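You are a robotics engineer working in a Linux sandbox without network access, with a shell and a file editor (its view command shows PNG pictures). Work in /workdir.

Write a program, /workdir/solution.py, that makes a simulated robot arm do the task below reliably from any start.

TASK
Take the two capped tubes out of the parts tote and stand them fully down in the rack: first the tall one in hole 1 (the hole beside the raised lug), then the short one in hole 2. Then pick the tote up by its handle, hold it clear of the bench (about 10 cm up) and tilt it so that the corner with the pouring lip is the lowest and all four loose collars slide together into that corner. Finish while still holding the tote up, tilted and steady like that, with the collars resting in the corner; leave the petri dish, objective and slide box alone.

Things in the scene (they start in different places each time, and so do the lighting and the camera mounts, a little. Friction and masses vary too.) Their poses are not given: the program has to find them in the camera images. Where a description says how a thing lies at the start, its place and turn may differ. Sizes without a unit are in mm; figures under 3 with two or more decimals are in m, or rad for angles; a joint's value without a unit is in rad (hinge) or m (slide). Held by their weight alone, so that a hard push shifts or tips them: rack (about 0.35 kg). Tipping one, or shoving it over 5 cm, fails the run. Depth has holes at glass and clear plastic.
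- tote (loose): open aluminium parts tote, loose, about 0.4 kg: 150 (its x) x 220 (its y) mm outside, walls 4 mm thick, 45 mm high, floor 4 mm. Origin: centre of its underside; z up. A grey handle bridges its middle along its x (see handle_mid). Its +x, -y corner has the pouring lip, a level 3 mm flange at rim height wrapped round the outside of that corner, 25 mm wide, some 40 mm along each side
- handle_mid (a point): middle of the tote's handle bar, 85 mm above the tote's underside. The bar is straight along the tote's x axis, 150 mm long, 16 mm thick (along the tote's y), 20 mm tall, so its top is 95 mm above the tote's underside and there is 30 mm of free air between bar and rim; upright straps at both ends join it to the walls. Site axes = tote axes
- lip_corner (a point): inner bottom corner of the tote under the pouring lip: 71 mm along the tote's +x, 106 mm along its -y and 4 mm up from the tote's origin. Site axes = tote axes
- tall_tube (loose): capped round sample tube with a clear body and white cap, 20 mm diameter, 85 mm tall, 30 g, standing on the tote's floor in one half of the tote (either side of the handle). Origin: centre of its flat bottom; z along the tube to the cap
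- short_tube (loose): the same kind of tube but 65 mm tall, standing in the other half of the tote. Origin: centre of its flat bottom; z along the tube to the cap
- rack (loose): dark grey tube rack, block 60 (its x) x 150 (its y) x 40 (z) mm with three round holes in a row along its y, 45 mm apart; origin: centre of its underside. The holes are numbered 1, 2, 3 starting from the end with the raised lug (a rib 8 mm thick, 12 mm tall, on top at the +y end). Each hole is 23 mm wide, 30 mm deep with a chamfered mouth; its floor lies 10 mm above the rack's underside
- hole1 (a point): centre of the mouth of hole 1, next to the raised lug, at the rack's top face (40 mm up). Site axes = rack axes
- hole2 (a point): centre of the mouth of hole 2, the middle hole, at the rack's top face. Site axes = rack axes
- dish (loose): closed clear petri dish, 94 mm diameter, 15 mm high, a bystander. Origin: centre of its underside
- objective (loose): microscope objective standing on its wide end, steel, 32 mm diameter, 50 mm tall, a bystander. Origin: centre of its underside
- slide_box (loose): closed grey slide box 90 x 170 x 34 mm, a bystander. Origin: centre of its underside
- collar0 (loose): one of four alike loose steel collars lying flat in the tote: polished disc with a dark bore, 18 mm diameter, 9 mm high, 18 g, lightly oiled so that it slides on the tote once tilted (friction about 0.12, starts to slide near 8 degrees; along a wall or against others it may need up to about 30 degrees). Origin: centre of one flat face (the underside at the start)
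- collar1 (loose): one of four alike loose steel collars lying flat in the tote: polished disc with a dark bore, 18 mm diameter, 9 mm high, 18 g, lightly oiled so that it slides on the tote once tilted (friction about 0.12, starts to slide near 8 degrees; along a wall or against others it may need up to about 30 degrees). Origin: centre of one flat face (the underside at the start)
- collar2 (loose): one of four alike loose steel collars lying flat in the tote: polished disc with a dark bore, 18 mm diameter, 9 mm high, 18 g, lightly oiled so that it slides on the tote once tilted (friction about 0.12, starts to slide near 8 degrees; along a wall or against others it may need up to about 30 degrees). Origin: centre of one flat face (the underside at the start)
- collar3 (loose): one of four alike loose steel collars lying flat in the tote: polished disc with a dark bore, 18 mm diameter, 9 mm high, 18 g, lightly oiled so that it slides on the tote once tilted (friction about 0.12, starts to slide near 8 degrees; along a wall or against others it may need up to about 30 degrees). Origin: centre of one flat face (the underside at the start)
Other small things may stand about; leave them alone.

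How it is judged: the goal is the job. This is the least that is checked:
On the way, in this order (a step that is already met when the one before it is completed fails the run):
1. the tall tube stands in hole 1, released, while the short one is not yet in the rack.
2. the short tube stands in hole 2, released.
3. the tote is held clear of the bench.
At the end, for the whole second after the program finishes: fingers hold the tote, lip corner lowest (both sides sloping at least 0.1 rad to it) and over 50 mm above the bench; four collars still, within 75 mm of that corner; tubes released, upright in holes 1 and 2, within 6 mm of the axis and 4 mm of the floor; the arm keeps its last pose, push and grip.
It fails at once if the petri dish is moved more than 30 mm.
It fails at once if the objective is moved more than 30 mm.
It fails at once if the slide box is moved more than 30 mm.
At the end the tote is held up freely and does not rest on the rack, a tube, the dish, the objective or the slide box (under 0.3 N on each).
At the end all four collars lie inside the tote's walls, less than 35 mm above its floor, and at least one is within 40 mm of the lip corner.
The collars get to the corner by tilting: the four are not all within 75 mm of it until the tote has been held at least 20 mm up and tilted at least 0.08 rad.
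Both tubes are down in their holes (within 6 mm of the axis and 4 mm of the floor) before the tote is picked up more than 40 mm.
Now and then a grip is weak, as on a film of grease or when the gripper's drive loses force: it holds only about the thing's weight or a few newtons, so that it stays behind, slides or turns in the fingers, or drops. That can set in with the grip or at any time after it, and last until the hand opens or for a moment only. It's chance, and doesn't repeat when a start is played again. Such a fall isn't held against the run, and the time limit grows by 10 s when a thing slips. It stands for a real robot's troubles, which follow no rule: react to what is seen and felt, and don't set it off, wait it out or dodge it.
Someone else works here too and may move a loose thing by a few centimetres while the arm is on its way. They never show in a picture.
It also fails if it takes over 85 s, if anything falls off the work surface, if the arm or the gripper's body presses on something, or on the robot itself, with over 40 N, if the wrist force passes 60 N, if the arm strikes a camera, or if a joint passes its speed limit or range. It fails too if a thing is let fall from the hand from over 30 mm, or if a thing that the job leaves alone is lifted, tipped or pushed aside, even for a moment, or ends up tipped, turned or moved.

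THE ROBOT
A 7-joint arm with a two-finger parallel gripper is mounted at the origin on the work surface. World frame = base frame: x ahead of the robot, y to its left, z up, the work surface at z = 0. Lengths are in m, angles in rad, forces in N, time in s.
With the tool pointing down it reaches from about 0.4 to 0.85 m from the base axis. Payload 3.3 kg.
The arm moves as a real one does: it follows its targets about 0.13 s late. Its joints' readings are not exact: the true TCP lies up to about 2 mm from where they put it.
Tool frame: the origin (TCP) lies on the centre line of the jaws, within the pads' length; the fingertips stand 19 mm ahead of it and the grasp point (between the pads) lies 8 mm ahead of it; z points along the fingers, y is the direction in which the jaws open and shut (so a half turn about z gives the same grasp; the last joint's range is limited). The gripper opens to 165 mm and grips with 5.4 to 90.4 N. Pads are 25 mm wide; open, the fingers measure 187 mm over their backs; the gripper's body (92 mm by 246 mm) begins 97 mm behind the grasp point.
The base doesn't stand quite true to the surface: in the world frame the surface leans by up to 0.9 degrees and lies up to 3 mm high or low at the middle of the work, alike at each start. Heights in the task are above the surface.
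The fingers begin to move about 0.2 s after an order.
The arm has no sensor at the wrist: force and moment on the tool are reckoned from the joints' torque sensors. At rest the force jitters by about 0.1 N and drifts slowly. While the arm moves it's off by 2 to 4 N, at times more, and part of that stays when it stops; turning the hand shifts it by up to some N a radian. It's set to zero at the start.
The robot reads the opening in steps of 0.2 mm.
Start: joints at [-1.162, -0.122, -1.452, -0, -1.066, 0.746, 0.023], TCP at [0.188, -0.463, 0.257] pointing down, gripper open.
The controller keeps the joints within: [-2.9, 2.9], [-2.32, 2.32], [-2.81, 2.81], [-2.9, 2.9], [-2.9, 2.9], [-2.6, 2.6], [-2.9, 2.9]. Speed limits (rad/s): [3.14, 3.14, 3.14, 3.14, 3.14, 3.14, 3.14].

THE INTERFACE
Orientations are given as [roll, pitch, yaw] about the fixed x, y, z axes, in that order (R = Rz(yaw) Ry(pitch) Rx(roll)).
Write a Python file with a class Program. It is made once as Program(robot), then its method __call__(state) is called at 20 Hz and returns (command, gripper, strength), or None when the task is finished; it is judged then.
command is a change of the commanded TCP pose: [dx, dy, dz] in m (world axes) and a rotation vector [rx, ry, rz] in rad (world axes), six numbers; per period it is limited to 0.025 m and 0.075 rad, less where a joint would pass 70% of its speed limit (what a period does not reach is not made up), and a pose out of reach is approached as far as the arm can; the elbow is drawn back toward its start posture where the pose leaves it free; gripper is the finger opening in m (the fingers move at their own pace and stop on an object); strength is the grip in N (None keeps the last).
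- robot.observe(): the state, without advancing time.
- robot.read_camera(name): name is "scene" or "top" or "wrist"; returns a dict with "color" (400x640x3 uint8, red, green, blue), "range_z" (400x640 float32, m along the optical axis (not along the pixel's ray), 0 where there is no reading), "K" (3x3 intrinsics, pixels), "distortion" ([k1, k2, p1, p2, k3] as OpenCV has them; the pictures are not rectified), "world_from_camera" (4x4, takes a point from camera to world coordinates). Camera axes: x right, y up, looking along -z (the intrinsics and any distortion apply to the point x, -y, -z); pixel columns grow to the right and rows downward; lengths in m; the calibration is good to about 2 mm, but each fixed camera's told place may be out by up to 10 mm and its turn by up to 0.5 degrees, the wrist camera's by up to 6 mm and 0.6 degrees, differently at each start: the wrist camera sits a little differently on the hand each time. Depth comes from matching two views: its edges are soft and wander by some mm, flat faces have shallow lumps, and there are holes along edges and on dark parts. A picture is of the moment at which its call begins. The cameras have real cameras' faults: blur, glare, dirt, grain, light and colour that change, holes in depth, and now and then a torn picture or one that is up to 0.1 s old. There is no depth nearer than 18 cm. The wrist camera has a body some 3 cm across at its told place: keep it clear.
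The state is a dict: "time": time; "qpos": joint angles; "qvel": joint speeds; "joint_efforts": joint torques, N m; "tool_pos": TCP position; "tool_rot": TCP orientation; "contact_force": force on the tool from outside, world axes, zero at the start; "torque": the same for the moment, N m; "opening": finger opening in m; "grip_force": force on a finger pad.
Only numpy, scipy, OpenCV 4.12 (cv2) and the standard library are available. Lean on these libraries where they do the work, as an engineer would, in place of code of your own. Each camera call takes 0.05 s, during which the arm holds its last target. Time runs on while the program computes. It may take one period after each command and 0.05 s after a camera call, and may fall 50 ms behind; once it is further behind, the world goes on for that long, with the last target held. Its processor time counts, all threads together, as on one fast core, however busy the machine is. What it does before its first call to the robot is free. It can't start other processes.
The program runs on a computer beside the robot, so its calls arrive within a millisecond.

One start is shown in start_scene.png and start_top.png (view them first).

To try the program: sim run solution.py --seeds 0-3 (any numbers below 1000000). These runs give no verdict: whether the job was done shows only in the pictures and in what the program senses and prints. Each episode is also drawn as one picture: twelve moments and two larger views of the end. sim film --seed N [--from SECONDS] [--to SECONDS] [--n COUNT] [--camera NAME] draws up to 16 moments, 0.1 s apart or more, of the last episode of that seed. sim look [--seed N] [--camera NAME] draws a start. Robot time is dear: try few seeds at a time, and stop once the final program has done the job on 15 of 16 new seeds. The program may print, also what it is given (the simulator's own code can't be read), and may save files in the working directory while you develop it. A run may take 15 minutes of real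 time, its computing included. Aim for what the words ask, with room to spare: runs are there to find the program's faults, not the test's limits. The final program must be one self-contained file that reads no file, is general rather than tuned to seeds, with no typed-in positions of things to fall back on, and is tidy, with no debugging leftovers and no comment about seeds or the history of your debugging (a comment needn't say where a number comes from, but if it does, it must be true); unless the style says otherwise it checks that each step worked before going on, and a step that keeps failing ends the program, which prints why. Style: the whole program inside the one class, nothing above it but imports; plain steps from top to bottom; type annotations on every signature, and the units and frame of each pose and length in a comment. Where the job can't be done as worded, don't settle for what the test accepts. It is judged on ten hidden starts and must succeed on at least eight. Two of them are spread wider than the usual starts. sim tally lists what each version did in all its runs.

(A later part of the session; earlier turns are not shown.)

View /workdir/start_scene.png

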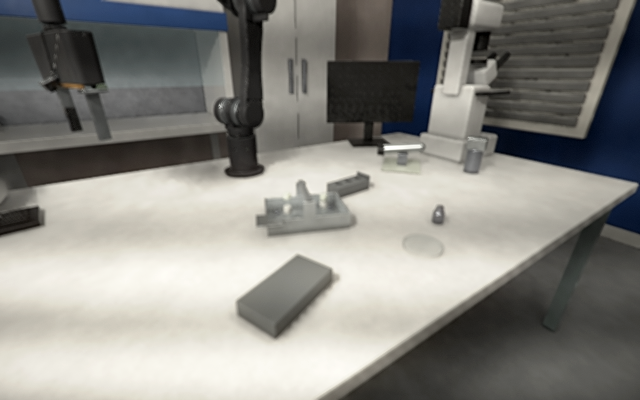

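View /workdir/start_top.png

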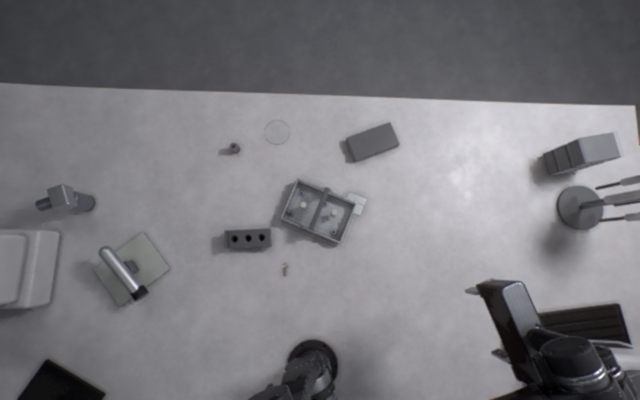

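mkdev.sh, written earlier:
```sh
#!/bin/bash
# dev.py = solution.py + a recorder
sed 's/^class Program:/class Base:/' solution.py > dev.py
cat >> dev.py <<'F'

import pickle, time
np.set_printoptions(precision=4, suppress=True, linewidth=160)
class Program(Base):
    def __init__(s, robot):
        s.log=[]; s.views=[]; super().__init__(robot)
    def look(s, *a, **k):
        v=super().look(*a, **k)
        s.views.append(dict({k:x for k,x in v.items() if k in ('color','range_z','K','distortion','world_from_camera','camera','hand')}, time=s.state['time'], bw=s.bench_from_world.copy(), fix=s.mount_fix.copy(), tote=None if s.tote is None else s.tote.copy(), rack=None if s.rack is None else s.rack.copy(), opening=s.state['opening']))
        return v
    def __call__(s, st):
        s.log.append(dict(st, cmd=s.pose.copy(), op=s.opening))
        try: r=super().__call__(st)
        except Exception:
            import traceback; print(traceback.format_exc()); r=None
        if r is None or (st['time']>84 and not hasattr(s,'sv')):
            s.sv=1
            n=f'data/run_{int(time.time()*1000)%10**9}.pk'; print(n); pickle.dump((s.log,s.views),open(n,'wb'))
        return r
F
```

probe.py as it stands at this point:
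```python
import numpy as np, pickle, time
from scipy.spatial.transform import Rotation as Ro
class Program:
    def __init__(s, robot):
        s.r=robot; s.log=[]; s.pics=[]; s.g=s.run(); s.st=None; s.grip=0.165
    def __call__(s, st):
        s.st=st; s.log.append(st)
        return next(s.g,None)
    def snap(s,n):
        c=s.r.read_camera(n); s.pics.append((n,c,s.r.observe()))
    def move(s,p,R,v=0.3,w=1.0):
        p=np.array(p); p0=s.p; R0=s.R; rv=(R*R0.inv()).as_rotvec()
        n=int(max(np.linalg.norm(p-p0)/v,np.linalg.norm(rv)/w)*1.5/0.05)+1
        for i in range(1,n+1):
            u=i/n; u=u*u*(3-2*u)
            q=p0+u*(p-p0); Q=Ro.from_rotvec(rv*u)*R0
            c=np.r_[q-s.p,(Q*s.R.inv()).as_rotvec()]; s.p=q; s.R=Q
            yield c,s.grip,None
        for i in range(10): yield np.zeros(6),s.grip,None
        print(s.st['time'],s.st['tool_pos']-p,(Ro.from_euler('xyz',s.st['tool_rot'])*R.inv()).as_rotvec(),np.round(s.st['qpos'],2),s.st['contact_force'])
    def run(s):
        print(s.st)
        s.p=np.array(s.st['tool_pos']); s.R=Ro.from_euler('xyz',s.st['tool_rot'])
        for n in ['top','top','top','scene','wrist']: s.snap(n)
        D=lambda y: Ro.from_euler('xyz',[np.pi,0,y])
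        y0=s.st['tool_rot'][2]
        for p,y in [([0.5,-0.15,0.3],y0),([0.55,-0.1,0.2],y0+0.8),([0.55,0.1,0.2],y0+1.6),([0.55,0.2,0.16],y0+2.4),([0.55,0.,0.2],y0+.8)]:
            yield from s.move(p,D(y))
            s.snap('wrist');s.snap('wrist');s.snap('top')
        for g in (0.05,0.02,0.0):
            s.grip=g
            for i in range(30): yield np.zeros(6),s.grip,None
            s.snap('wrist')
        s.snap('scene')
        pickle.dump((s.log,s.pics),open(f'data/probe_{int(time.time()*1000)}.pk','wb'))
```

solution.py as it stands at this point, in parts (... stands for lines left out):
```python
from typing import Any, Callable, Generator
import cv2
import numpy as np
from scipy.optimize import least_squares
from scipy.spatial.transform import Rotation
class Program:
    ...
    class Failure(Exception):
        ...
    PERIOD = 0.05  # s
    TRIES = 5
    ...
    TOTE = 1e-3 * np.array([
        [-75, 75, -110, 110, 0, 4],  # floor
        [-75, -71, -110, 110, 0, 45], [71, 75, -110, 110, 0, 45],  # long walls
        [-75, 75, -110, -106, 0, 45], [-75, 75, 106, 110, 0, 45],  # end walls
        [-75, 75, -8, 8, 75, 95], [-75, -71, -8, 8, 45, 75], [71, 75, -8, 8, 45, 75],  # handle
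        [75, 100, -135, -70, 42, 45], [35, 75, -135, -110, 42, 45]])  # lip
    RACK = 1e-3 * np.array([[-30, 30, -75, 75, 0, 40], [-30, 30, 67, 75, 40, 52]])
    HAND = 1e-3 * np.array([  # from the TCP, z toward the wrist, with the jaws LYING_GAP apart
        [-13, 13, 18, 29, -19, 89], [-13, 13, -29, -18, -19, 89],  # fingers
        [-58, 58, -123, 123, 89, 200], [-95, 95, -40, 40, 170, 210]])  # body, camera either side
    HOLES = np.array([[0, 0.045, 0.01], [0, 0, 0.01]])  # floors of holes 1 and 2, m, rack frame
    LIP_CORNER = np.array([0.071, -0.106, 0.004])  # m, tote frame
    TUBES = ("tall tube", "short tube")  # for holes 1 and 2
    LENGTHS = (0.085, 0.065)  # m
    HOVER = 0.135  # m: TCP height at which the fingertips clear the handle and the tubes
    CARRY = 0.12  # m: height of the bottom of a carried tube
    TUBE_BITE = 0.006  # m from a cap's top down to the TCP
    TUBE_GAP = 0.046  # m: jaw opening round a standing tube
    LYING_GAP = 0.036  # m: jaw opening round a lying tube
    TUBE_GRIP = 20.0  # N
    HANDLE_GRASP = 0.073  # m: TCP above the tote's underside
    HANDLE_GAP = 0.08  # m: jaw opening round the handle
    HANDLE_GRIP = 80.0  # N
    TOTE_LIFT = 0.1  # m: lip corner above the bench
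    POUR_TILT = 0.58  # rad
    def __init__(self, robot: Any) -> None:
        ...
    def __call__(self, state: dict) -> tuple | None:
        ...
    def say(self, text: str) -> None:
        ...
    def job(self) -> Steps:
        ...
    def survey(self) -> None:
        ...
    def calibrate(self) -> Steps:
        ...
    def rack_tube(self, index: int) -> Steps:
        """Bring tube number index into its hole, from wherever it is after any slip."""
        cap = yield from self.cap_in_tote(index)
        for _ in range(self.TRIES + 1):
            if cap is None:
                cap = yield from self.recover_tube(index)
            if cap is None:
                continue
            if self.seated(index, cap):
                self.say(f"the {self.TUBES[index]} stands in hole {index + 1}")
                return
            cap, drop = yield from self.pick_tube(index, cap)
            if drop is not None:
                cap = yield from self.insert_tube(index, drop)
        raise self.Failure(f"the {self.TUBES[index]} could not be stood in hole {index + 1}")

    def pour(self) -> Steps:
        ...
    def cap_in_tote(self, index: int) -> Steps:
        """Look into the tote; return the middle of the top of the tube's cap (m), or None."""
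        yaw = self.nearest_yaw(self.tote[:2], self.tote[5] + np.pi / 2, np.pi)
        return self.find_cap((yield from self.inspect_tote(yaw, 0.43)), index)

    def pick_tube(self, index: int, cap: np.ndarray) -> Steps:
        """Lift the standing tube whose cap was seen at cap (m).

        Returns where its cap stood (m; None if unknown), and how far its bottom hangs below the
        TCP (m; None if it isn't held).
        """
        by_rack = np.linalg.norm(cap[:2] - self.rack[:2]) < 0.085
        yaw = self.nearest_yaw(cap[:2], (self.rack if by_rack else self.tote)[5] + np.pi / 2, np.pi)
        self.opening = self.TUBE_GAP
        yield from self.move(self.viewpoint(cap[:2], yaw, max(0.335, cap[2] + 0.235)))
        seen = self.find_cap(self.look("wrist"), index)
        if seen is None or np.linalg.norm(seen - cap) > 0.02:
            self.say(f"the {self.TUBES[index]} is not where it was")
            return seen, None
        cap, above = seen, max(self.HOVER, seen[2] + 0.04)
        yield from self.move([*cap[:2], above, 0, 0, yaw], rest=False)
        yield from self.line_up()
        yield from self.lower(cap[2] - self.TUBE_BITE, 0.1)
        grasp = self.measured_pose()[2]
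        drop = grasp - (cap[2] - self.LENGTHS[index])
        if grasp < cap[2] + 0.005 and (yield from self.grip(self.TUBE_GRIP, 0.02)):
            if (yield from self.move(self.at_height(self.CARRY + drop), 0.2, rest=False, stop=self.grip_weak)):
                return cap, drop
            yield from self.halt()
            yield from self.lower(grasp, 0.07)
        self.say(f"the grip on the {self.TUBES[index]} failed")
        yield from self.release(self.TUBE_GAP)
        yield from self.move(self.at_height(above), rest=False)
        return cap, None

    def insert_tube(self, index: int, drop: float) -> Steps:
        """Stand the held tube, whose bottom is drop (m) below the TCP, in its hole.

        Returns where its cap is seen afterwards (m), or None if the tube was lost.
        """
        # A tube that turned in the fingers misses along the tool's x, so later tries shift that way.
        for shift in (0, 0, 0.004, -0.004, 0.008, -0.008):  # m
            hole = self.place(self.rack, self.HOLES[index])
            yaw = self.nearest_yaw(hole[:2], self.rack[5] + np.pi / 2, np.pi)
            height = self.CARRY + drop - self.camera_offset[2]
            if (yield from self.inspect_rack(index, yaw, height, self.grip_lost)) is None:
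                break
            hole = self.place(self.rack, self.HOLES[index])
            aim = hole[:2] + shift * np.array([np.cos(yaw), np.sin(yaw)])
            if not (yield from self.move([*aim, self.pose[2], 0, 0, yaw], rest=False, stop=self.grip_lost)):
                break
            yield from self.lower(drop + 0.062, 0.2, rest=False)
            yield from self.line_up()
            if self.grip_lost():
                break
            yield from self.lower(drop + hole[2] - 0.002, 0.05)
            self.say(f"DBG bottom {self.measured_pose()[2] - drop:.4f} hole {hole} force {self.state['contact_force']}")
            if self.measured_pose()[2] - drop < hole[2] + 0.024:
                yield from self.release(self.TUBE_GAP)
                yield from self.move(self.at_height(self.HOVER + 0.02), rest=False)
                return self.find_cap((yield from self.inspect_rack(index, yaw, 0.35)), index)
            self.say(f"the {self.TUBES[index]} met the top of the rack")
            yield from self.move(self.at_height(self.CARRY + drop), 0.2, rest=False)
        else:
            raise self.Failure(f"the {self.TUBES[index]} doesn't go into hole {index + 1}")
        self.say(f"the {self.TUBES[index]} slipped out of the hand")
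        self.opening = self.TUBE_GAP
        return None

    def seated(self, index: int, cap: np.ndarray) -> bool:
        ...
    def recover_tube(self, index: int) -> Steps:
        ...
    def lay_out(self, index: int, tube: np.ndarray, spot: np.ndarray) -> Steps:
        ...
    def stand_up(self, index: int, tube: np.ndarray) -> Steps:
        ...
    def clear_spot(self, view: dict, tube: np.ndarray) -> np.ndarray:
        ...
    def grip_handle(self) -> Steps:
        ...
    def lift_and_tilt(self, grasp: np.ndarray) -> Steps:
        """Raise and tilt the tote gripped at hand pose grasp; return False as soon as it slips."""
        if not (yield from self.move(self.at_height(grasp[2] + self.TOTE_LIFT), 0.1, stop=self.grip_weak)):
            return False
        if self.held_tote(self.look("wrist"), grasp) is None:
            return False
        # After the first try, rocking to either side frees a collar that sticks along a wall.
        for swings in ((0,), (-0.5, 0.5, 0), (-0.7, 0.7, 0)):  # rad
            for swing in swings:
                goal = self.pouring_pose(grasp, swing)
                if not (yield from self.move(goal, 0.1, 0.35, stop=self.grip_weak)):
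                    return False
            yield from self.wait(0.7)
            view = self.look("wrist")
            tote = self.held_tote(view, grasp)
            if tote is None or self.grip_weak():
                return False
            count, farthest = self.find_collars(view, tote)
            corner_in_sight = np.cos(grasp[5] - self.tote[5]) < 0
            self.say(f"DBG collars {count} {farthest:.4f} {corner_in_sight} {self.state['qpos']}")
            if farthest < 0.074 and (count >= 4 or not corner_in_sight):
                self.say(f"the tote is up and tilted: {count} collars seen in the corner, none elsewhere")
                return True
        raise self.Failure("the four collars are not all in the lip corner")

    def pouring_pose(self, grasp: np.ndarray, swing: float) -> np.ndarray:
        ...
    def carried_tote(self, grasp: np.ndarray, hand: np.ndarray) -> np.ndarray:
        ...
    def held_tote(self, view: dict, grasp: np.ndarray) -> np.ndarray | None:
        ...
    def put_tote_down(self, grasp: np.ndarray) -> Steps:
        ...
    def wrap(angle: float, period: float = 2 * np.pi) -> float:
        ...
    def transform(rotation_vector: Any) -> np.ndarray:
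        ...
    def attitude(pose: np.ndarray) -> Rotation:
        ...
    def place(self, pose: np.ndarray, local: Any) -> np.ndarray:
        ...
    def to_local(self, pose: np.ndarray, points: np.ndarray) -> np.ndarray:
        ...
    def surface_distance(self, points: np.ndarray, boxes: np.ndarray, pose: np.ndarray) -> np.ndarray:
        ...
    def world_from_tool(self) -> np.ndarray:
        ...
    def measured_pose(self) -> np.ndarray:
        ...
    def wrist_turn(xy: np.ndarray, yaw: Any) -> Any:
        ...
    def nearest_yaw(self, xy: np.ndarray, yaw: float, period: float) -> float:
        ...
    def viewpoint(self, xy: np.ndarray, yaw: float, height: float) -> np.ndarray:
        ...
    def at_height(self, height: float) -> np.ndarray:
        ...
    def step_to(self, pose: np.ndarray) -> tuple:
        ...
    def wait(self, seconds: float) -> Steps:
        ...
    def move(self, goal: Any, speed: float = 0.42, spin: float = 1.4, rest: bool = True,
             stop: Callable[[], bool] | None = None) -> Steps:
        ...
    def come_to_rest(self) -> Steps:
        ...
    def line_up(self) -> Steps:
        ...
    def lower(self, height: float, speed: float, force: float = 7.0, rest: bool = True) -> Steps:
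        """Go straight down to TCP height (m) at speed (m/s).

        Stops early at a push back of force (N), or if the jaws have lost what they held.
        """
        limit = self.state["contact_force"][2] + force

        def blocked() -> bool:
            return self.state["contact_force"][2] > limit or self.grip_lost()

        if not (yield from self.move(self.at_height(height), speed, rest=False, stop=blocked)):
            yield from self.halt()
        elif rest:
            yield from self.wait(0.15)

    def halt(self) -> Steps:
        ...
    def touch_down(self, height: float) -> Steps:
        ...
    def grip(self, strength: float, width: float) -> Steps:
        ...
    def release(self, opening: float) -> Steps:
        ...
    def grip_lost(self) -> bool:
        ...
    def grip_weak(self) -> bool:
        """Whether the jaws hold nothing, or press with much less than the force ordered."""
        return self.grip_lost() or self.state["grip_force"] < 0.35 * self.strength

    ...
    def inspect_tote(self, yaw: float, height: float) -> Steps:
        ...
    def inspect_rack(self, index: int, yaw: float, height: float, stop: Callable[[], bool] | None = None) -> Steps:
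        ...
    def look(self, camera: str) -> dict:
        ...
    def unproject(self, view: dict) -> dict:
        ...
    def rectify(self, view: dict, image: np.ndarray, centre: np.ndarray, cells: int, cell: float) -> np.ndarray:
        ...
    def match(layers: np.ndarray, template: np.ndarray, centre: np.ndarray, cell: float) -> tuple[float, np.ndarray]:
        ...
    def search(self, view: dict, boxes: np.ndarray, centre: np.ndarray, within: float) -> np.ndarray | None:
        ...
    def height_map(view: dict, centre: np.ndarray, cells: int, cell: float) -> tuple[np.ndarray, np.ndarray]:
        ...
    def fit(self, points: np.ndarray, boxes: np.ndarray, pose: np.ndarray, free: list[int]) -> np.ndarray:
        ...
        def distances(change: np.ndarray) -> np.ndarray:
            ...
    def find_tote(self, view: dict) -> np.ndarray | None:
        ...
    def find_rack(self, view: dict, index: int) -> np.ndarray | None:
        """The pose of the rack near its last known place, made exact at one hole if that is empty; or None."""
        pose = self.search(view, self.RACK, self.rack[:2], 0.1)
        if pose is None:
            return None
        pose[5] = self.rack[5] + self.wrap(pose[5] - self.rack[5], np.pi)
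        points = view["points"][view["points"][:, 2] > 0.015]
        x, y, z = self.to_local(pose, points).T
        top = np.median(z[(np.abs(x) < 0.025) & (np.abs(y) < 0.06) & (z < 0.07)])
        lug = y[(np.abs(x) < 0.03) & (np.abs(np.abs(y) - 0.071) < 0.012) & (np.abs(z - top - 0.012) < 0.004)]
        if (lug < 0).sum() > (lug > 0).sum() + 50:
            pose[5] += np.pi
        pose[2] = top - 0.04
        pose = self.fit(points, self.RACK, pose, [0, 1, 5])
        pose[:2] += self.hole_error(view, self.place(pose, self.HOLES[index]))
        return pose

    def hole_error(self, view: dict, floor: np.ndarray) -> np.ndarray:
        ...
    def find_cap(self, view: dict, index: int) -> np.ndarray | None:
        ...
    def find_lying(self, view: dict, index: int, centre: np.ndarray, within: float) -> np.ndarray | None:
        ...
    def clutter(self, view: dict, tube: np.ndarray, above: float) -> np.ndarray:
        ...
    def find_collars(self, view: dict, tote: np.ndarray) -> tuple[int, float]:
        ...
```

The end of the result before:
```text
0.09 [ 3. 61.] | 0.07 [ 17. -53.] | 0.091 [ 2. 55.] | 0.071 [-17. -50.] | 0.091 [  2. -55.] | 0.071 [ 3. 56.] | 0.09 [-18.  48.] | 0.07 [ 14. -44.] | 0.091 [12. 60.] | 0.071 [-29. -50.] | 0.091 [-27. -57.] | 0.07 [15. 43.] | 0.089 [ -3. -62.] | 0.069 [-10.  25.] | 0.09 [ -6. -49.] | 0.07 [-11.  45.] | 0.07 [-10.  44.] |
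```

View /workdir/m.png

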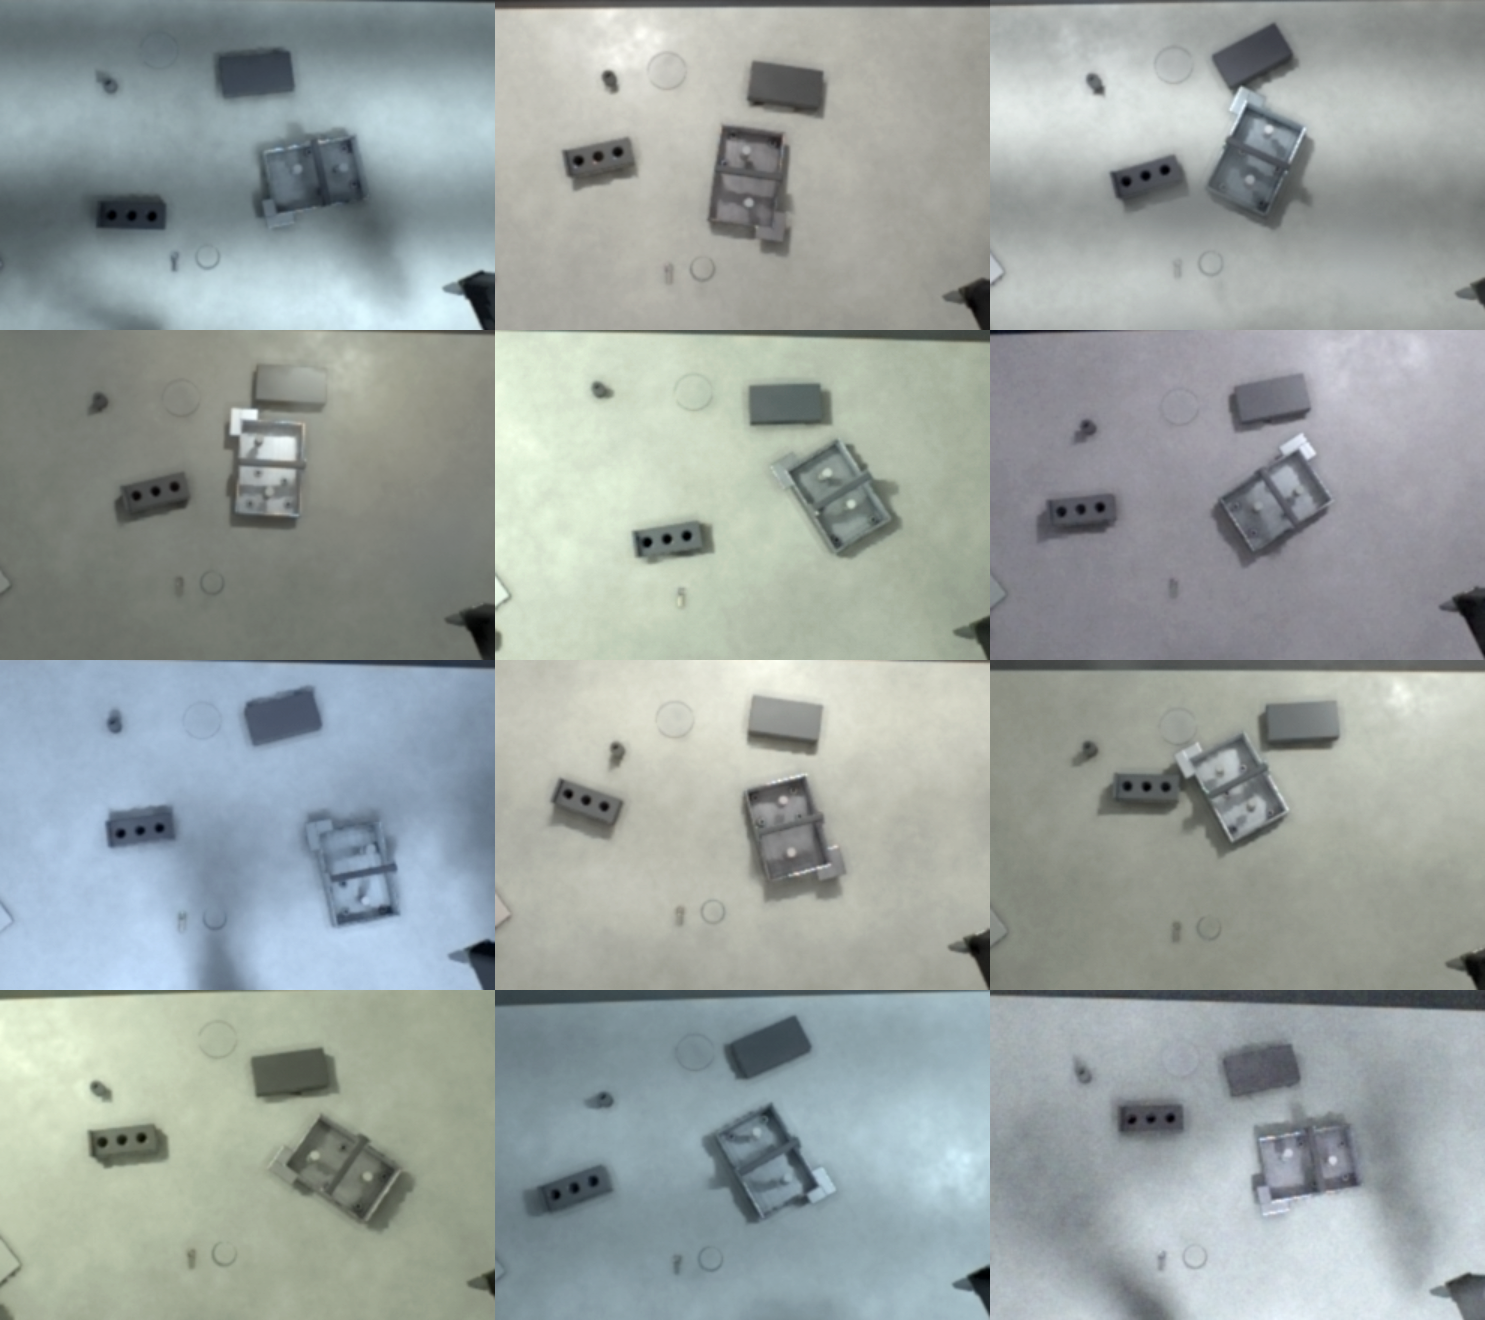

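```bash
cd /workdir; python3 - <<'E'
s=open('solution.py').read()
s=''.join(l for l in s.splitlines(True) if 'DBG' not in l)
def R(a,b):
    global s
    assert s.count(a)==1,(a,s.count(a)); s=s.replace(a,b)
R("< 0.35 * self.strength","< 0.6 * self.strength")
R('''            cap, drop = yield from self.pick_tube(index, cap)
            if drop is not None:
                cap = yield from self.insert_tube(index, drop)
''','''            cap, hold = yield from self.pick_tube(index, cap)
            if hold is not None:
                cap = yield from self.insert_tube(index, *hold)
''')
R('''        Returns where its cap stood (m; None if unknown), and how far its bottom hangs below the
        TCP (m; None if it isn't held).
''','''        Returns where its cap stood (m; None if unknown), and how far its bottom is from the TCP,
        along the tool's x and down (m; None if it isn't held).
''')
a=s.index("        cap, above = seen, max("); b=s.index("            yield from self.halt()\n            yield from self.lower(grasp")
s=s[:a]+'''        cap, above = seen, max(self.HOVER, seen[2] + 0.04)
        aim = self.to_local(self.tote, cap)
        if abs(aim[0]) < 0.075:  # close to the handle the pads keep clear of it and grip off centre
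            aim[1] += np.sign(aim[1]) * np.clip(0.026 - abs(aim[1]), 0, 0.007)
        yield from self.move([*self.place(self.tote, aim)[:2], above, 0, 0, yaw], rest=False)
        yield from self.line_up()
        yield from self.lower(cap[2] - self.TUBE_BITE, 0.1)
        grasp = self.measured_pose()
        ahead, drop = self.to_local(grasp, cap)[0], grasp[2] - cap[2] + self.LENGTHS[index]
        if grasp[2] < cap[2] + 0.005 and (yield from self.grip(self.TUBE_GRIP, 0.02)):
            if (yield from self.move(self.at_height(self.CARRY + drop), 0.2, rest=False, stop=self.grip_weak)):
                return cap, (ahead, drop)
'''+s[b:]
R("yield from self.lower(grasp, 0.07)","yield from self.lower(grasp[2], 0.07)")
R('''    def insert_tube(self, index: int, drop: float) -> Steps:
        """Stand the held tube, whose bottom is drop (m) below the TCP, in its hole.
''','''    def insert_tube(self, index: int, ahead: float, drop: float) -> Steps:
        """Stand the held tube in its hole; its bottom is ahead (m, tool x) of the TCP and drop (m) below it.
''')
R("aim = hole[:2] + shift * np","aim = hole[:2] + (shift - ahead) * np")
R("(np.abs(np.abs(y) - 0.071) < 0.012) & (np.abs(z - top - 0.012) < 0.004)","(np.abs(np.abs(y) - 0.07) < 0.01) & (np.abs(z - top - 0.013) < 0.004)")
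R('''                self.say(f"the tote is up and tilted: {count} collars seen in the corner, none elsewhere")
''','''                corner = "the collars lie in the lip corner" if corner_in_sight else "the lip corner is out of sight"
                self.say(f"the tote is up and tilted; {corner}, and no collar shows elsewhere")
''')
open('solution.py','w').write(s)
m=open('mkdev.sh').read()
m=m.replace("    def __call__(s, st):",'''    def seated(s,i,cap):
        e=cap-s.place(s.rack,s.HOLES[i]+[0,0,s.LENGTHS[i]])
        if np.linalg.norm(e[:2])<.03: s.say(f"  seated {e*1000}")
        else: s.say(f"  cap in tote {s.to_local(s.tote,cap)*1000}")
        return super().seated(i,cap)
    def find_collars(s,v,t):
        r=super().find_collars(v,t); n=s.attitude(t).as_matrix()[2]
        s.say(f"  collars {r} slopes {n[:2]} corner z {s.place(t,s.LIP_CORNER)[2]:.3f} q {s.state['qpos']}"); return r
    def __call__(s, st):''')
open('mkdev.sh','w').write(m)
E
awk 'length>120{print FILENAME": "FNR": "length}' solution.py; sed -n 1,420p solution.py
```

```text
solution.py: 591: 121
solution.py: 729: 121
solution.py: 731: 126
solution.py: 814: 126
solution.py: 832: 127
solution.py: 850: 126
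from typing import Any, Callable, Generator

import cv2
import numpy as np
from scipy.optimize import least_squares
from scipy.spatial.transform import Rotation


class Program:
    """Rack the two tubes, then lift the tote and tilt its collars into the lip corner.

    Units are m, rad, N and s. Unless a comment says otherwise, places are in the bench frame:
    the world frame shifted and leaned so that the measured work surface is z = 0.
    A pose is [x, y, z, tilt_x, tilt_y, yaw]: a thing's origin with its z up, or the TCP with the
    fingers down, turned by yaw about z and then tilted by the rotation vector (tilt_x, tilt_y, 0).
    A view is a camera's picture with what unproject() adds to it.
    Each step is a generator that yields one command per period.
    """

    Steps = Generator[tuple, None, Any]

    class Failure(Exception):
        """A step kept failing."""

    PERIOD = 0.05  # s
    TRIES = 5

    # Shapes are solid boxes [x0, x1, y0, y1, z0, z1], m, in each thing's own frame.
    TOTE = 1e-3 * np.array([
        [-75, 75, -110, 110, 0, 4],  # floor
        [-75, -71, -110, 110, 0, 45], [71, 75, -110, 110, 0, 45],  # long walls
        [-75, 75, -110, -106, 0, 45], [-75, 75, 106, 110, 0, 45],  # end walls
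        [-75, 75, -8, 8, 75, 95], [-75, -71, -8, 8, 45, 75], [71, 75, -8, 8, 45, 75],  # handle
        [75, 100, -135, -70, 42, 45], [35, 75, -135, -110, 42, 45]])  # lip
    RACK = 1e-3 * np.array([[-30, 30, -75, 75, 0, 40], [-30, 30, 67, 75, 40, 52]])
    HAND = 1e-3 * np.array([  # from the TCP, z toward the wrist, with the jaws LYING_GAP apart
        [-13, 13, 18, 29, -19, 89], [-13, 13, -29, -18, -19, 89],  # fingers
        [-58, 58, -123, 123, 89, 200], [-95, 95, -40, 40, 170, 210]])  # body, camera either side
    HOLES = np.array([[0, 0.045, 0.01], [0, 0, 0.01]])  # floors of holes 1 and 2, m, rack frame
    LIP_CORNER = np.array([0.071, -0.106, 0.004])  # m, tote frame
    TUBES = ("tall tube", "short tube")  # for holes 1 and 2
    LENGTHS = (0.085, 0.065)  # m

    HOVER = 0.135  # m: TCP height at which the fingertips clear the handle and the tubes
    CARRY = 0.12  # m: height of the bottom of a carried tube
    TUBE_BITE = 0.006  # m from a cap's top down to the TCP
    TUBE_GAP = 0.046  # m: jaw opening round a standing tube
    LYING_GAP = 0.036  # m: jaw opening round a lying tube
    TUBE_GRIP = 20.0  # N
    HANDLE_GRASP = 0.073  # m: TCP above the tote's underside
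    HANDLE_GAP = 0.08  # m: jaw opening round the handle
    HANDLE_GRIP = 80.0  # N
    TOTE_LIFT = 0.1  # m: lip corner above the bench
    POUR_TILT = 0.58  # rad

    def __init__(self, robot: Any) -> None:
        self.robot = robot
        self.state = robot.observe()
        self.bench_from_world = np.eye(4)
        self.mount_fix = np.eye(4)  # takes the told wrist camera pose to the true one, tool frame
        self.camera_offset = np.zeros(3)  # wrist camera from the TCP, m, tool frame
        self.rays: dict[str, np.ndarray] = {}  # each pixel's point at 1 m depth, camera frame
        self.pose = np.array([0, 0, 0, 0, 0, self.state["tool_rot"][2]])
        self.pose = self.measured_pose()  # commanded hand pose
        self.opening = self.state["opening"]  # commanded, m
        self.strength = self.TUBE_GRIP  # commanded, N
        self.rests = 0  # times the arm has come to rest
        self.tote, self.rack = np.zeros(6), np.zeros(6)  # poses, set from the pictures
        self.overview: dict = {}  # the top camera's view of the start
        self.steps = self.job()

    def __call__(self, state: dict) -> tuple | None:
        self.state = state
        try:
            return next(self.steps, None)
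        except self.Failure as reason:
            self.say(f"giving up: {reason}")
            return None

    def say(self, text: str) -> None:
        """Print a line with the time."""
        print(f"{self.state['time']:5.1f} s  {text}")

    # ------------------------------------------------------------------ the job

    def job(self) -> Steps:
        """The whole task."""
        self.survey()
        yield from self.calibrate()
        yield from self.rack_tube(0)
        yield from self.rack_tube(1)
        yield from self.pour()

    def survey(self) -> None:
        """Find the tote and the rack roughly with the top camera."""
        wrist = self.look("wrist")
        self.camera_offset = (np.linalg.inv(wrist["hand"]) @ wrist["world_from_camera"])[:3, 3]
        ahead, within = np.array([0.5, 0.0]), 0.55  # m: a square that covers the arm's reach
        for _ in range(self.TRIES):
            self.overview = self.look("top")
            tote = self.search(self.overview, self.TOTE, ahead, within)
            rack = self.search(self.overview, self.RACK, ahead, within)
            if tote is not None and rack is not None:
                self.tote, self.rack = tote, rack
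                return
        raise self.Failure("the top camera doesn't show both the tote and the rack")

    def calibrate(self) -> Steps:
        """Measure the wrist camera's mount and the bench's lean from three looks at hole 2.

        Each look reads the true value plus the mount's error turned with the hand. Two looks fix
        both; the third tells whether the rack stayed put meanwhile.
        """
        self.opening = self.TUBE_GAP
        for _ in range(self.TRIES):
            first = self.nearest_yaw(self.rack[:2], self.rack[5] + np.pi / 2, np.pi)
            quarter = np.copysign(np.pi / 2, self.wrist_turn(self.rack[:2], first))
            views, holes = [], []  # holes: m, camera frame, homogeneous
            for count in range(3):
                views.append((yield from self.inspect_rack(1, first + count * quarter, 0.35)))
                holes.append(np.linalg.solve(views[-1]["pose"], [*self.place(self.rack, self.HOLES[1]), 1]))
            lag = self.pose - self.measured_pose()
            system = np.vstack([np.hstack([np.eye(2), view["hand"][:2, :2]]) for view in views])
            slopes = np.linalg.lstsq(system, np.concatenate([view["plane"][:2] for view in views]))[0]
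            self.bench_from_world = self.transform([-slopes[1], slopes[0], 0]) @ self.bench_from_world
            self.mount_fix = self.transform([slopes[3], -slopes[2], 0]) @ self.mount_fix
            views = [self.unproject(view) for view in views]
            places = np.concatenate([(view["pose"] @ hole)[:2] for view, hole in zip(views, holes)])
            solved = np.linalg.lstsq(system, places)[0]  # m: the hole, then the mount's error
            self.bench_from_world[2, 3] -= np.mean([view["plane"] @ [*solved[:2], 1] for view in views])
            self.pose = self.measured_pose() + lag
            misfit = np.abs(system @ solved - places).max()
            if misfit < 0.002:
                self.rack[:3] = [*solved[:2], 0]
                self.mount_fix[:2, 3] -= solved[2:]
                return
            self.say("the looks at the rack disagree; calibrating again")
        raise self.Failure("the wrist camera could not be calibrated on the rack")

    def rack_tube(self, index: int) -> Steps:
        """Bring tube number index into its hole, from wherever it is after any slip."""
        cap = yield from self.cap_in_tote(index)
        for _ in range(self.TRIES + 1):
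            if cap is None:
                cap = yield from self.recover_tube(index)
            if cap is None:
                continue
            if self.seated(index, cap):
                self.say(f"the {self.TUBES[index]} stands in hole {index + 1}")
                return
            cap, hold = yield from self.pick_tube(index, cap)
            if hold is not None:
                cap = yield from self.insert_tube(index, *hold)
        raise self.Failure(f"the {self.TUBES[index]} could not be stood in hole {index + 1}")

    def pour(self) -> Steps:
        """Lift the tote and tilt it until the collars rest in the lip corner; regrip after a slip."""
        for _ in range(self.TRIES):
            if not (yield from self.grip_handle()):
                continue
            grasp = self.pose.copy()
            if (yield from self.lift_and_tilt(grasp)):
                return
            self.say("the tote slipped; putting it down to grip it again")
            yield from self.put_tote_down(grasp)
        raise self.Failure("the tote could not be held up by its handle")

    # ------------------------------------------------------------------ tubes

    def cap_in_tote(self, index: int) -> Steps:
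        """Look into the tote; return the middle of the top of the tube's cap (m), or None."""
        yaw = self.nearest_yaw(self.tote[:2], self.tote[5] + np.pi / 2, np.pi)
        return self.find_cap((yield from self.inspect_tote(yaw, 0.43)), index)

    def pick_tube(self, index: int, cap: np.ndarray) -> Steps:
        """Lift the standing tube whose cap was seen at cap (m).

        Returns where its cap stood (m; None if unknown), and how far its bottom is from the TCP,
        along the tool's x and down (m; None if it isn't held).
        """
        by_rack = np.linalg.norm(cap[:2] - self.rack[:2]) < 0.085
        yaw = self.nearest_yaw(cap[:2], (self.rack if by_rack else self.tote)[5] + np.pi / 2, np.pi)
        self.opening = self.TUBE_GAP
        yield from self.move(self.viewpoint(cap[:2], yaw, max(0.335, cap[2] + 0.235)))
        seen = self.find_cap(self.look("wrist"), index)
        if seen is None or np.linalg.norm(seen - cap) > 0.02:
            self.say(f"the {self.TUBES[index]} is not where it was")
            return seen, None
        cap, above = seen, max(self.HOVER, seen[2] + 0.04)
        aim = self.to_local(self.tote, cap)
        if abs(aim[0]) < 0.075:  # close to the handle the pads keep clear of it and grip off centre
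            aim[1] += np.sign(aim[1]) * np.clip(0.026 - abs(aim[1]), 0, 0.007)
        yield from self.move([*self.place(self.tote, aim)[:2], above, 0, 0, yaw], rest=False)
        yield from self.line_up()
        yield from self.lower(cap[2] - self.TUBE_BITE, 0.1)
        grasp = self.measured_pose()
        ahead, drop = self.to_local(grasp, cap)[0], grasp[2] - cap[2] + self.LENGTHS[index]
        if grasp[2] < cap[2] + 0.005 and (yield from self.grip(self.TUBE_GRIP, 0.02)):
            if (yield from self.move(self.at_height(self.CARRY + drop), 0.2, rest=False, stop=self.grip_weak)):
                return cap, (ahead, drop)
            yield from self.halt()
            yield from self.lower(grasp[2], 0.07)
        self.say(f"the grip on the {self.TUBES[index]} failed")
        yield from self.release(self.TUBE_GAP)
        yield from self.move(self.at_height(above), rest=False)
        return cap, None

    def insert_tube(self, index: int, ahead: float, drop: float) -> Steps:
        """Stand the held tube in its hole; its bottom is ahead (m, tool x) of the TCP and drop (m) below it.

        Returns where its cap is seen afterwards (m), or None if the tube was lost.
        """
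        # A tube that turned in the fingers misses along the tool's x, so later tries shift that way.
        for shift in (0, 0, 0.004, -0.004, 0.008, -0.008):  # m
            hole = self.place(self.rack, self.HOLES[index])
            yaw = self.nearest_yaw(hole[:2], self.rack[5] + np.pi / 2, np.pi)
            height = self.CARRY + drop - self.camera_offset[2]
            if (yield from self.inspect_rack(index, yaw, height, self.grip_lost)) is None:
                break
            hole = self.place(self.rack, self.HOLES[index])
            aim = hole[:2] + (shift - ahead) * np.array([np.cos(yaw), np.sin(yaw)])
            if not (yield from self.move([*aim, self.pose[2], 0, 0, yaw], rest=False, stop=self.grip_lost)):
                break
            yield from self.lower(drop + 0.062, 0.2, rest=False)
            yield from self.line_up()
            if self.grip_lost():
                break
            yield from self.lower(drop + hole[2] - 0.002, 0.05)
            if self.measured_pose()[2] - drop < hole[2] + 0.024:
                yield from self.release(self.TUBE_GAP)
                yield from self.move(self.at_height(self.HOVER + 0.02), rest=False)
                return self.find_cap((yield from self.inspect_rack(index, yaw, 0.35)), index)
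            self.say(f"the {self.TUBES[index]} met the top of the rack")
            yield from self.move(self.at_height(self.CARRY + drop), 0.2, rest=False)
        else:
            raise self.Failure(f"the {self.TUBES[index]} doesn't go into hole {index + 1}")
        self.say(f"the {self.TUBES[index]} slipped out of the hand")
        self.opening = self.TUBE_GAP
        return None

    def seated(self, index: int, cap: np.ndarray) -> bool:
        """Whether a tube with its cap's top at cap (m) stands on the floor of its hole."""
        error = cap - self.place(self.rack, self.HOLES[index] + [0, 0, self.LENGTHS[index]])
        return np.linalg.norm(error[:2]) < 0.012 and abs(error[2]) < 0.003

    def recover_tube(self, index: int) -> Steps:
        """Find a lost tube round the hand's place and stand it up if it lies; return its cap (m) or None."""
        self.opening = self.TUBE_GAP
        yield from self.move(self.at_height(max(self.pose[2], self.HOVER)), rest=False)
        start, yaw = self.pose[:2].copy(), self.pose[5]
        along = np.array([np.cos(yaw), np.sin(yaw)])
        spots = [start, start + 0.18 * along, start - 0.18 * along, self.rack[:2], self.tote[:2]]
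        for spot in spots:
            spot = spot * np.clip(np.linalg.norm(spot), 0.4, 0.75) / np.linalg.norm(spot)
            yield from self.move(self.viewpoint(spot, self.nearest_yaw(spot, yaw, np.pi), 0.52))
            view = self.look("wrist")
            cap = self.find_cap(view, index)
            if cap is not None:
                return cap
            tube = self.find_lying(view, index, spot, 0.4)
            if tube is not None:
                self.say(f"the {self.TUBES[index]} lies on its side; standing it up")
                tube = yield from self.lay_out(index, tube, self.clear_spot(view, tube))
                return None if tube is None else (yield from self.stand_up(index, tube))
        raise self.Failure(f"the {self.TUBES[index]} is nowhere to be seen")

    def lay_out(self, index: int, tube: np.ndarray, spot: np.ndarray) -> Steps:
        """Move the tube lying at pose tube to spot (m), square to the arm, where the hand has room to lean.

        Returns its new pose, with the open jaws still round it, or None if that failed.
        """
        yaw = self.nearest_yaw(tube[:2], tube[5], np.pi)
        self.opening = self.LYING_GAP
        yield from self.move(self.viewpoint(tube[:2], yaw, 0.335))
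        view = self.look("wrist")
        tube = self.find_lying(view, index, tube[:2], 0.06)
        if tube is None:
            return None
        yaw += self.wrap(tube[5] - yaw, np.pi)
        others = self.clutter(view, tube, tube[2] - 0.005)
        offsets = (0, 0.01, -0.01, 0.02, -0.02)  # m from the tube's middle toward its cap
        grasps = [np.array([*self.place(tube, [offset, 0, 0.012]), 0, 0, yaw]) for offset in offsets]
        best = np.argmax([self.surface_distance(others, self.HAND, grasp).min(initial=0.005) for grasp in grasps])
        yield from self.move([*grasps[best][:2], self.HOVER, 0, 0, yaw], rest=False)
        yield from self.lower(tube[2] + 0.028, 0.1, rest=False)
        yield from self.touch_down(tube[2] + 0.002)
        held = yield from self.grip(self.TUBE_GRIP, 0.02)
        if held:
            across = self.nearest_yaw(spot, np.arctan2(spot[1], spot[0]) + np.pi / 2, np.pi)
            yield from self.move(self.at_height(self.HOVER), 0.2, rest=False)
            held = yield from self.move([*spot, self.HOVER, 0, 0, across], rest=False, stop=self.grip_lost)
        if not held:
            yield from self.release(self.LYING_GAP)
            return None
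        yield from self.lower(0.036, 0.15, rest=False)
        yield from self.touch_down(0.011)
        yield from self.release(0.03)
        laid = np.array([*self.pose[:2], 0.01, 0, 0, tube[5] + self.pose[5] - yaw])
        laid[:3] = self.place(laid, [-offsets[best], 0, 0])
        return laid

    def stand_up(self, index: int, tube: np.ndarray) -> Steps:
        """Grip the tube lying at pose tube with the hand leaning 45 degrees and swing it upright.

        Returns where its cap then stands (m), or None if it was lost.
        """
        length, yaw = self.LENGTHS[index], self.pose[5]
        drop = length - 0.012  # m along the tube from its bottom to the TCP
        xy = self.place(tube, [drop - length / 2, 0, 0])[:2]
        lean = np.pi / 4 * np.array([-np.sin(tube[5]), np.cos(tube[5])])
        yield from self.move([*xy, 0.036, *lean, yaw], 0.1, 0.9)
        yield from self.touch_down(0.014)
        held = yield from self.grip(self.TUBE_GRIP, 0.02)
        if held:
            yield from self.move(self.at_height(drop + 0.016), 0.2, rest=False)
            held = yield from self.move([*xy, drop + 0.016, *-lean, yaw], 0.1, 1.0, stop=self.grip_lost)
        if held:
            yield from self.lower(drop - 0.012, 0.04)
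        yield from self.release(self.TUBE_GAP)
        yield from self.move(self.at_height(self.HOVER + 0.015), 0.25, rest=False)
        return np.array([*self.place(tube, [drop - length / 2 + 0.014, 0, 0])[:2], length]) if held else None

    def clear_spot(self, view: dict, tube: np.ndarray) -> np.ndarray:
        """The place (m) nearest the lying tube where the hand can lean to either side without touching anything."""
        others = np.vstack([self.clutter(view, tube, 0.006), self.clutter(self.overview, tube, 0.02)])
        best, best_cost = tube[:2], np.inf
        for radius in (0.46, 0.53, 0.6, 0.67):
            for bearing in np.arange(-1.0, 0.81, 0.08):
                outward = np.array([np.cos(bearing), np.sin(bearing)])
                spot = radius * outward
                near = others[np.linalg.norm(others[:, :2] - spot, axis=1) < 0.3]
                poses = [np.array([*spot, 0.025, *(lean * outward), bearing + np.pi / 2]) for lean in (-0.8, 0.8)]
                room = min(self.surface_distance(near, self.HAND, pose).min(initial=0.05) for pose in poses)
                cost = np.linalg.norm(spot - tube[:2]) - 30 * room
                if cost < best_cost:
                    best, best_cost = spot, cost
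        return best

    # ------------------------------------------------------------------ tote

    def grip_handle(self) -> Steps:
        """Close the fingers on the middle of the handle; return whether they hold it."""
        self.opening = self.HANDLE_GAP
        # With the camera on the lip's side the corner stays in sight; the wrist's range may forbid that.
        yaw = self.tote[5] + np.pi
        yaw += self.wrist_turn(self.tote[:2], yaw) - self.wrap(self.wrist_turn(self.tote[:2], yaw))
        if not -2.7 < self.wrist_turn(self.tote[:2], yaw) < 2.5:
            yaw += np.copysign(np.pi, self.wrist_turn(self.tote[:2], yaw))
        yield from self.inspect_tote(yaw, 0.38)
        yaw += self.wrap(self.tote[5] - yaw, np.pi)
        yield from self.move([*self.tote[:2], self.HOVER, 0, 0, yaw])
        seen = self.find_tote(self.look("wrist"))
        if seen is None or np.linalg.norm(seen[:2] - self.tote[:2]) > 0.008:
            self.say("the tote is not where it was")
            return False
        yield from self.lower(self.tote[2] + self.HANDLE_GRASP, 0.1)
        if self.pose[2] < self.tote[2] + self.HANDLE_GRASP + 0.003 and (yield from self.grip(self.HANDLE_GRIP, 0.016)):
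            return True
        self.say("the grip on the handle failed")
        yield from self.release(self.HANDLE_GAP)
        yield from self.move(self.at_height(self.HOVER), rest=False)
        return False

    def lift_and_tilt(self, grasp: np.ndarray) -> Steps:
        """Raise and tilt the tote gripped at hand pose grasp; return False as soon as it slips."""
        if not (yield from self.move(self.at_height(grasp[2] + self.TOTE_LIFT), 0.1, stop=self.grip_weak)):
            return False
        if self.held_tote(self.look("wrist"), grasp) is None:
            return False
        # After the first try, rocking to either side frees a collar that sticks along a wall.
        for swings in ((0,), (-0.5, 0.5, 0), (-0.7, 0.7, 0)):  # rad
            for swing in swings:
                goal = self.pouring_pose(grasp, swing)
                if not (yield from self.move(goal, 0.1, 0.35, stop=self.grip_weak)):
                    return False
            yield from self.wait(0.7)
            view = self.look("wrist")
            tote = self.held_tote(view, grasp)
            if tote is None or self.grip_weak():
                return False
            count, farthest = self.find_collars(view, tote)
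            corner_in_sight = np.cos(grasp[5] - self.tote[5]) < 0
            if farthest < 0.074 and (count >= 4 or not corner_in_sight):
                corner = "the collars lie in the lip corner" if corner_in_sight else "the lip corner is out of sight"
                self.say(f"the tote is up and tilted; {corner}, and no collar shows elsewhere")
                return True
        raise self.Failure("the four collars are not all in the lip corner")

    def pouring_pose(self, grasp: np.ndarray, swing: float) -> np.ndarray:
        """The hand pose that slopes the tote, gripped at pose grasp, swing (rad) to one side of its lip corner."""
        downhill = self.tote[5] - np.pi / 4 + swing
        pose = grasp.copy()
        pose[3:5] = self.POUR_TILT * np.array([-np.sin(downhill), np.cos(downhill)])
        pose[2] += self.TOTE_LIFT - self.place(self.carried_tote(grasp, pose), self.LIP_CORNER)[2]
        return pose

    def carried_tote(self, grasp: np.ndarray, hand: np.ndarray) -> np.ndarray:
        """The tote's pose if it has followed the hand from pose grasp to pose hand."""
        origin = self.place(hand, self.attitude(grasp).inv().apply(self.tote[:3] - grasp[:3]))
        return np.array([*origin, *hand[3:5], self.tote[5] + hand[5] - grasp[5]])

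    def held_tote(self, view: dict, grasp: np.ndarray) -> np.ndarray | None:
        """The pose of the tote in the air, or None if it has shifted since it was gripped at pose grasp."""
        expected = self.carried_tote(grasp, self.measured_pose())
        local = self.to_local(expected, view["points"][::7])
        near = (np.abs(local[:, :2]) < [0.11, 0.145]).all(1) & (local[:, 2] > -0.03) & (local[:, 2] < 0.05)
        points = view["points"][::7][near & (view["points"][::7, 2] > 0.06)]
        if len(points) < 1000:
            return None
        tote = self.fit(points, self.TOTE, expected, [0, 1, 2, 3, 4, 5])
        share = np.mean(np.abs(self.surface_distance(points, self.TOTE, tote)) < 0.004)
        corners = self.LIP_CORNER * [[1, 1, 1], [1, -1, 1], [-1, 1, 1], [-1, -1, 1]]
        shift = np.linalg.norm(self.place(tote, corners) - self.place(expected, corners), axis=1).max()
        return tote if share > 0.7 and shift < 0.01 else None

    def put_tote_down(self, grasp: np.ndarray) -> Steps:
        """Set the tote back where it was gripped, at hand pose grasp, and let go."""
        if not self.grip_lost():
            level = grasp.copy()
            level[2] = min(self.pose[2], grasp[2] + 0.045)
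```

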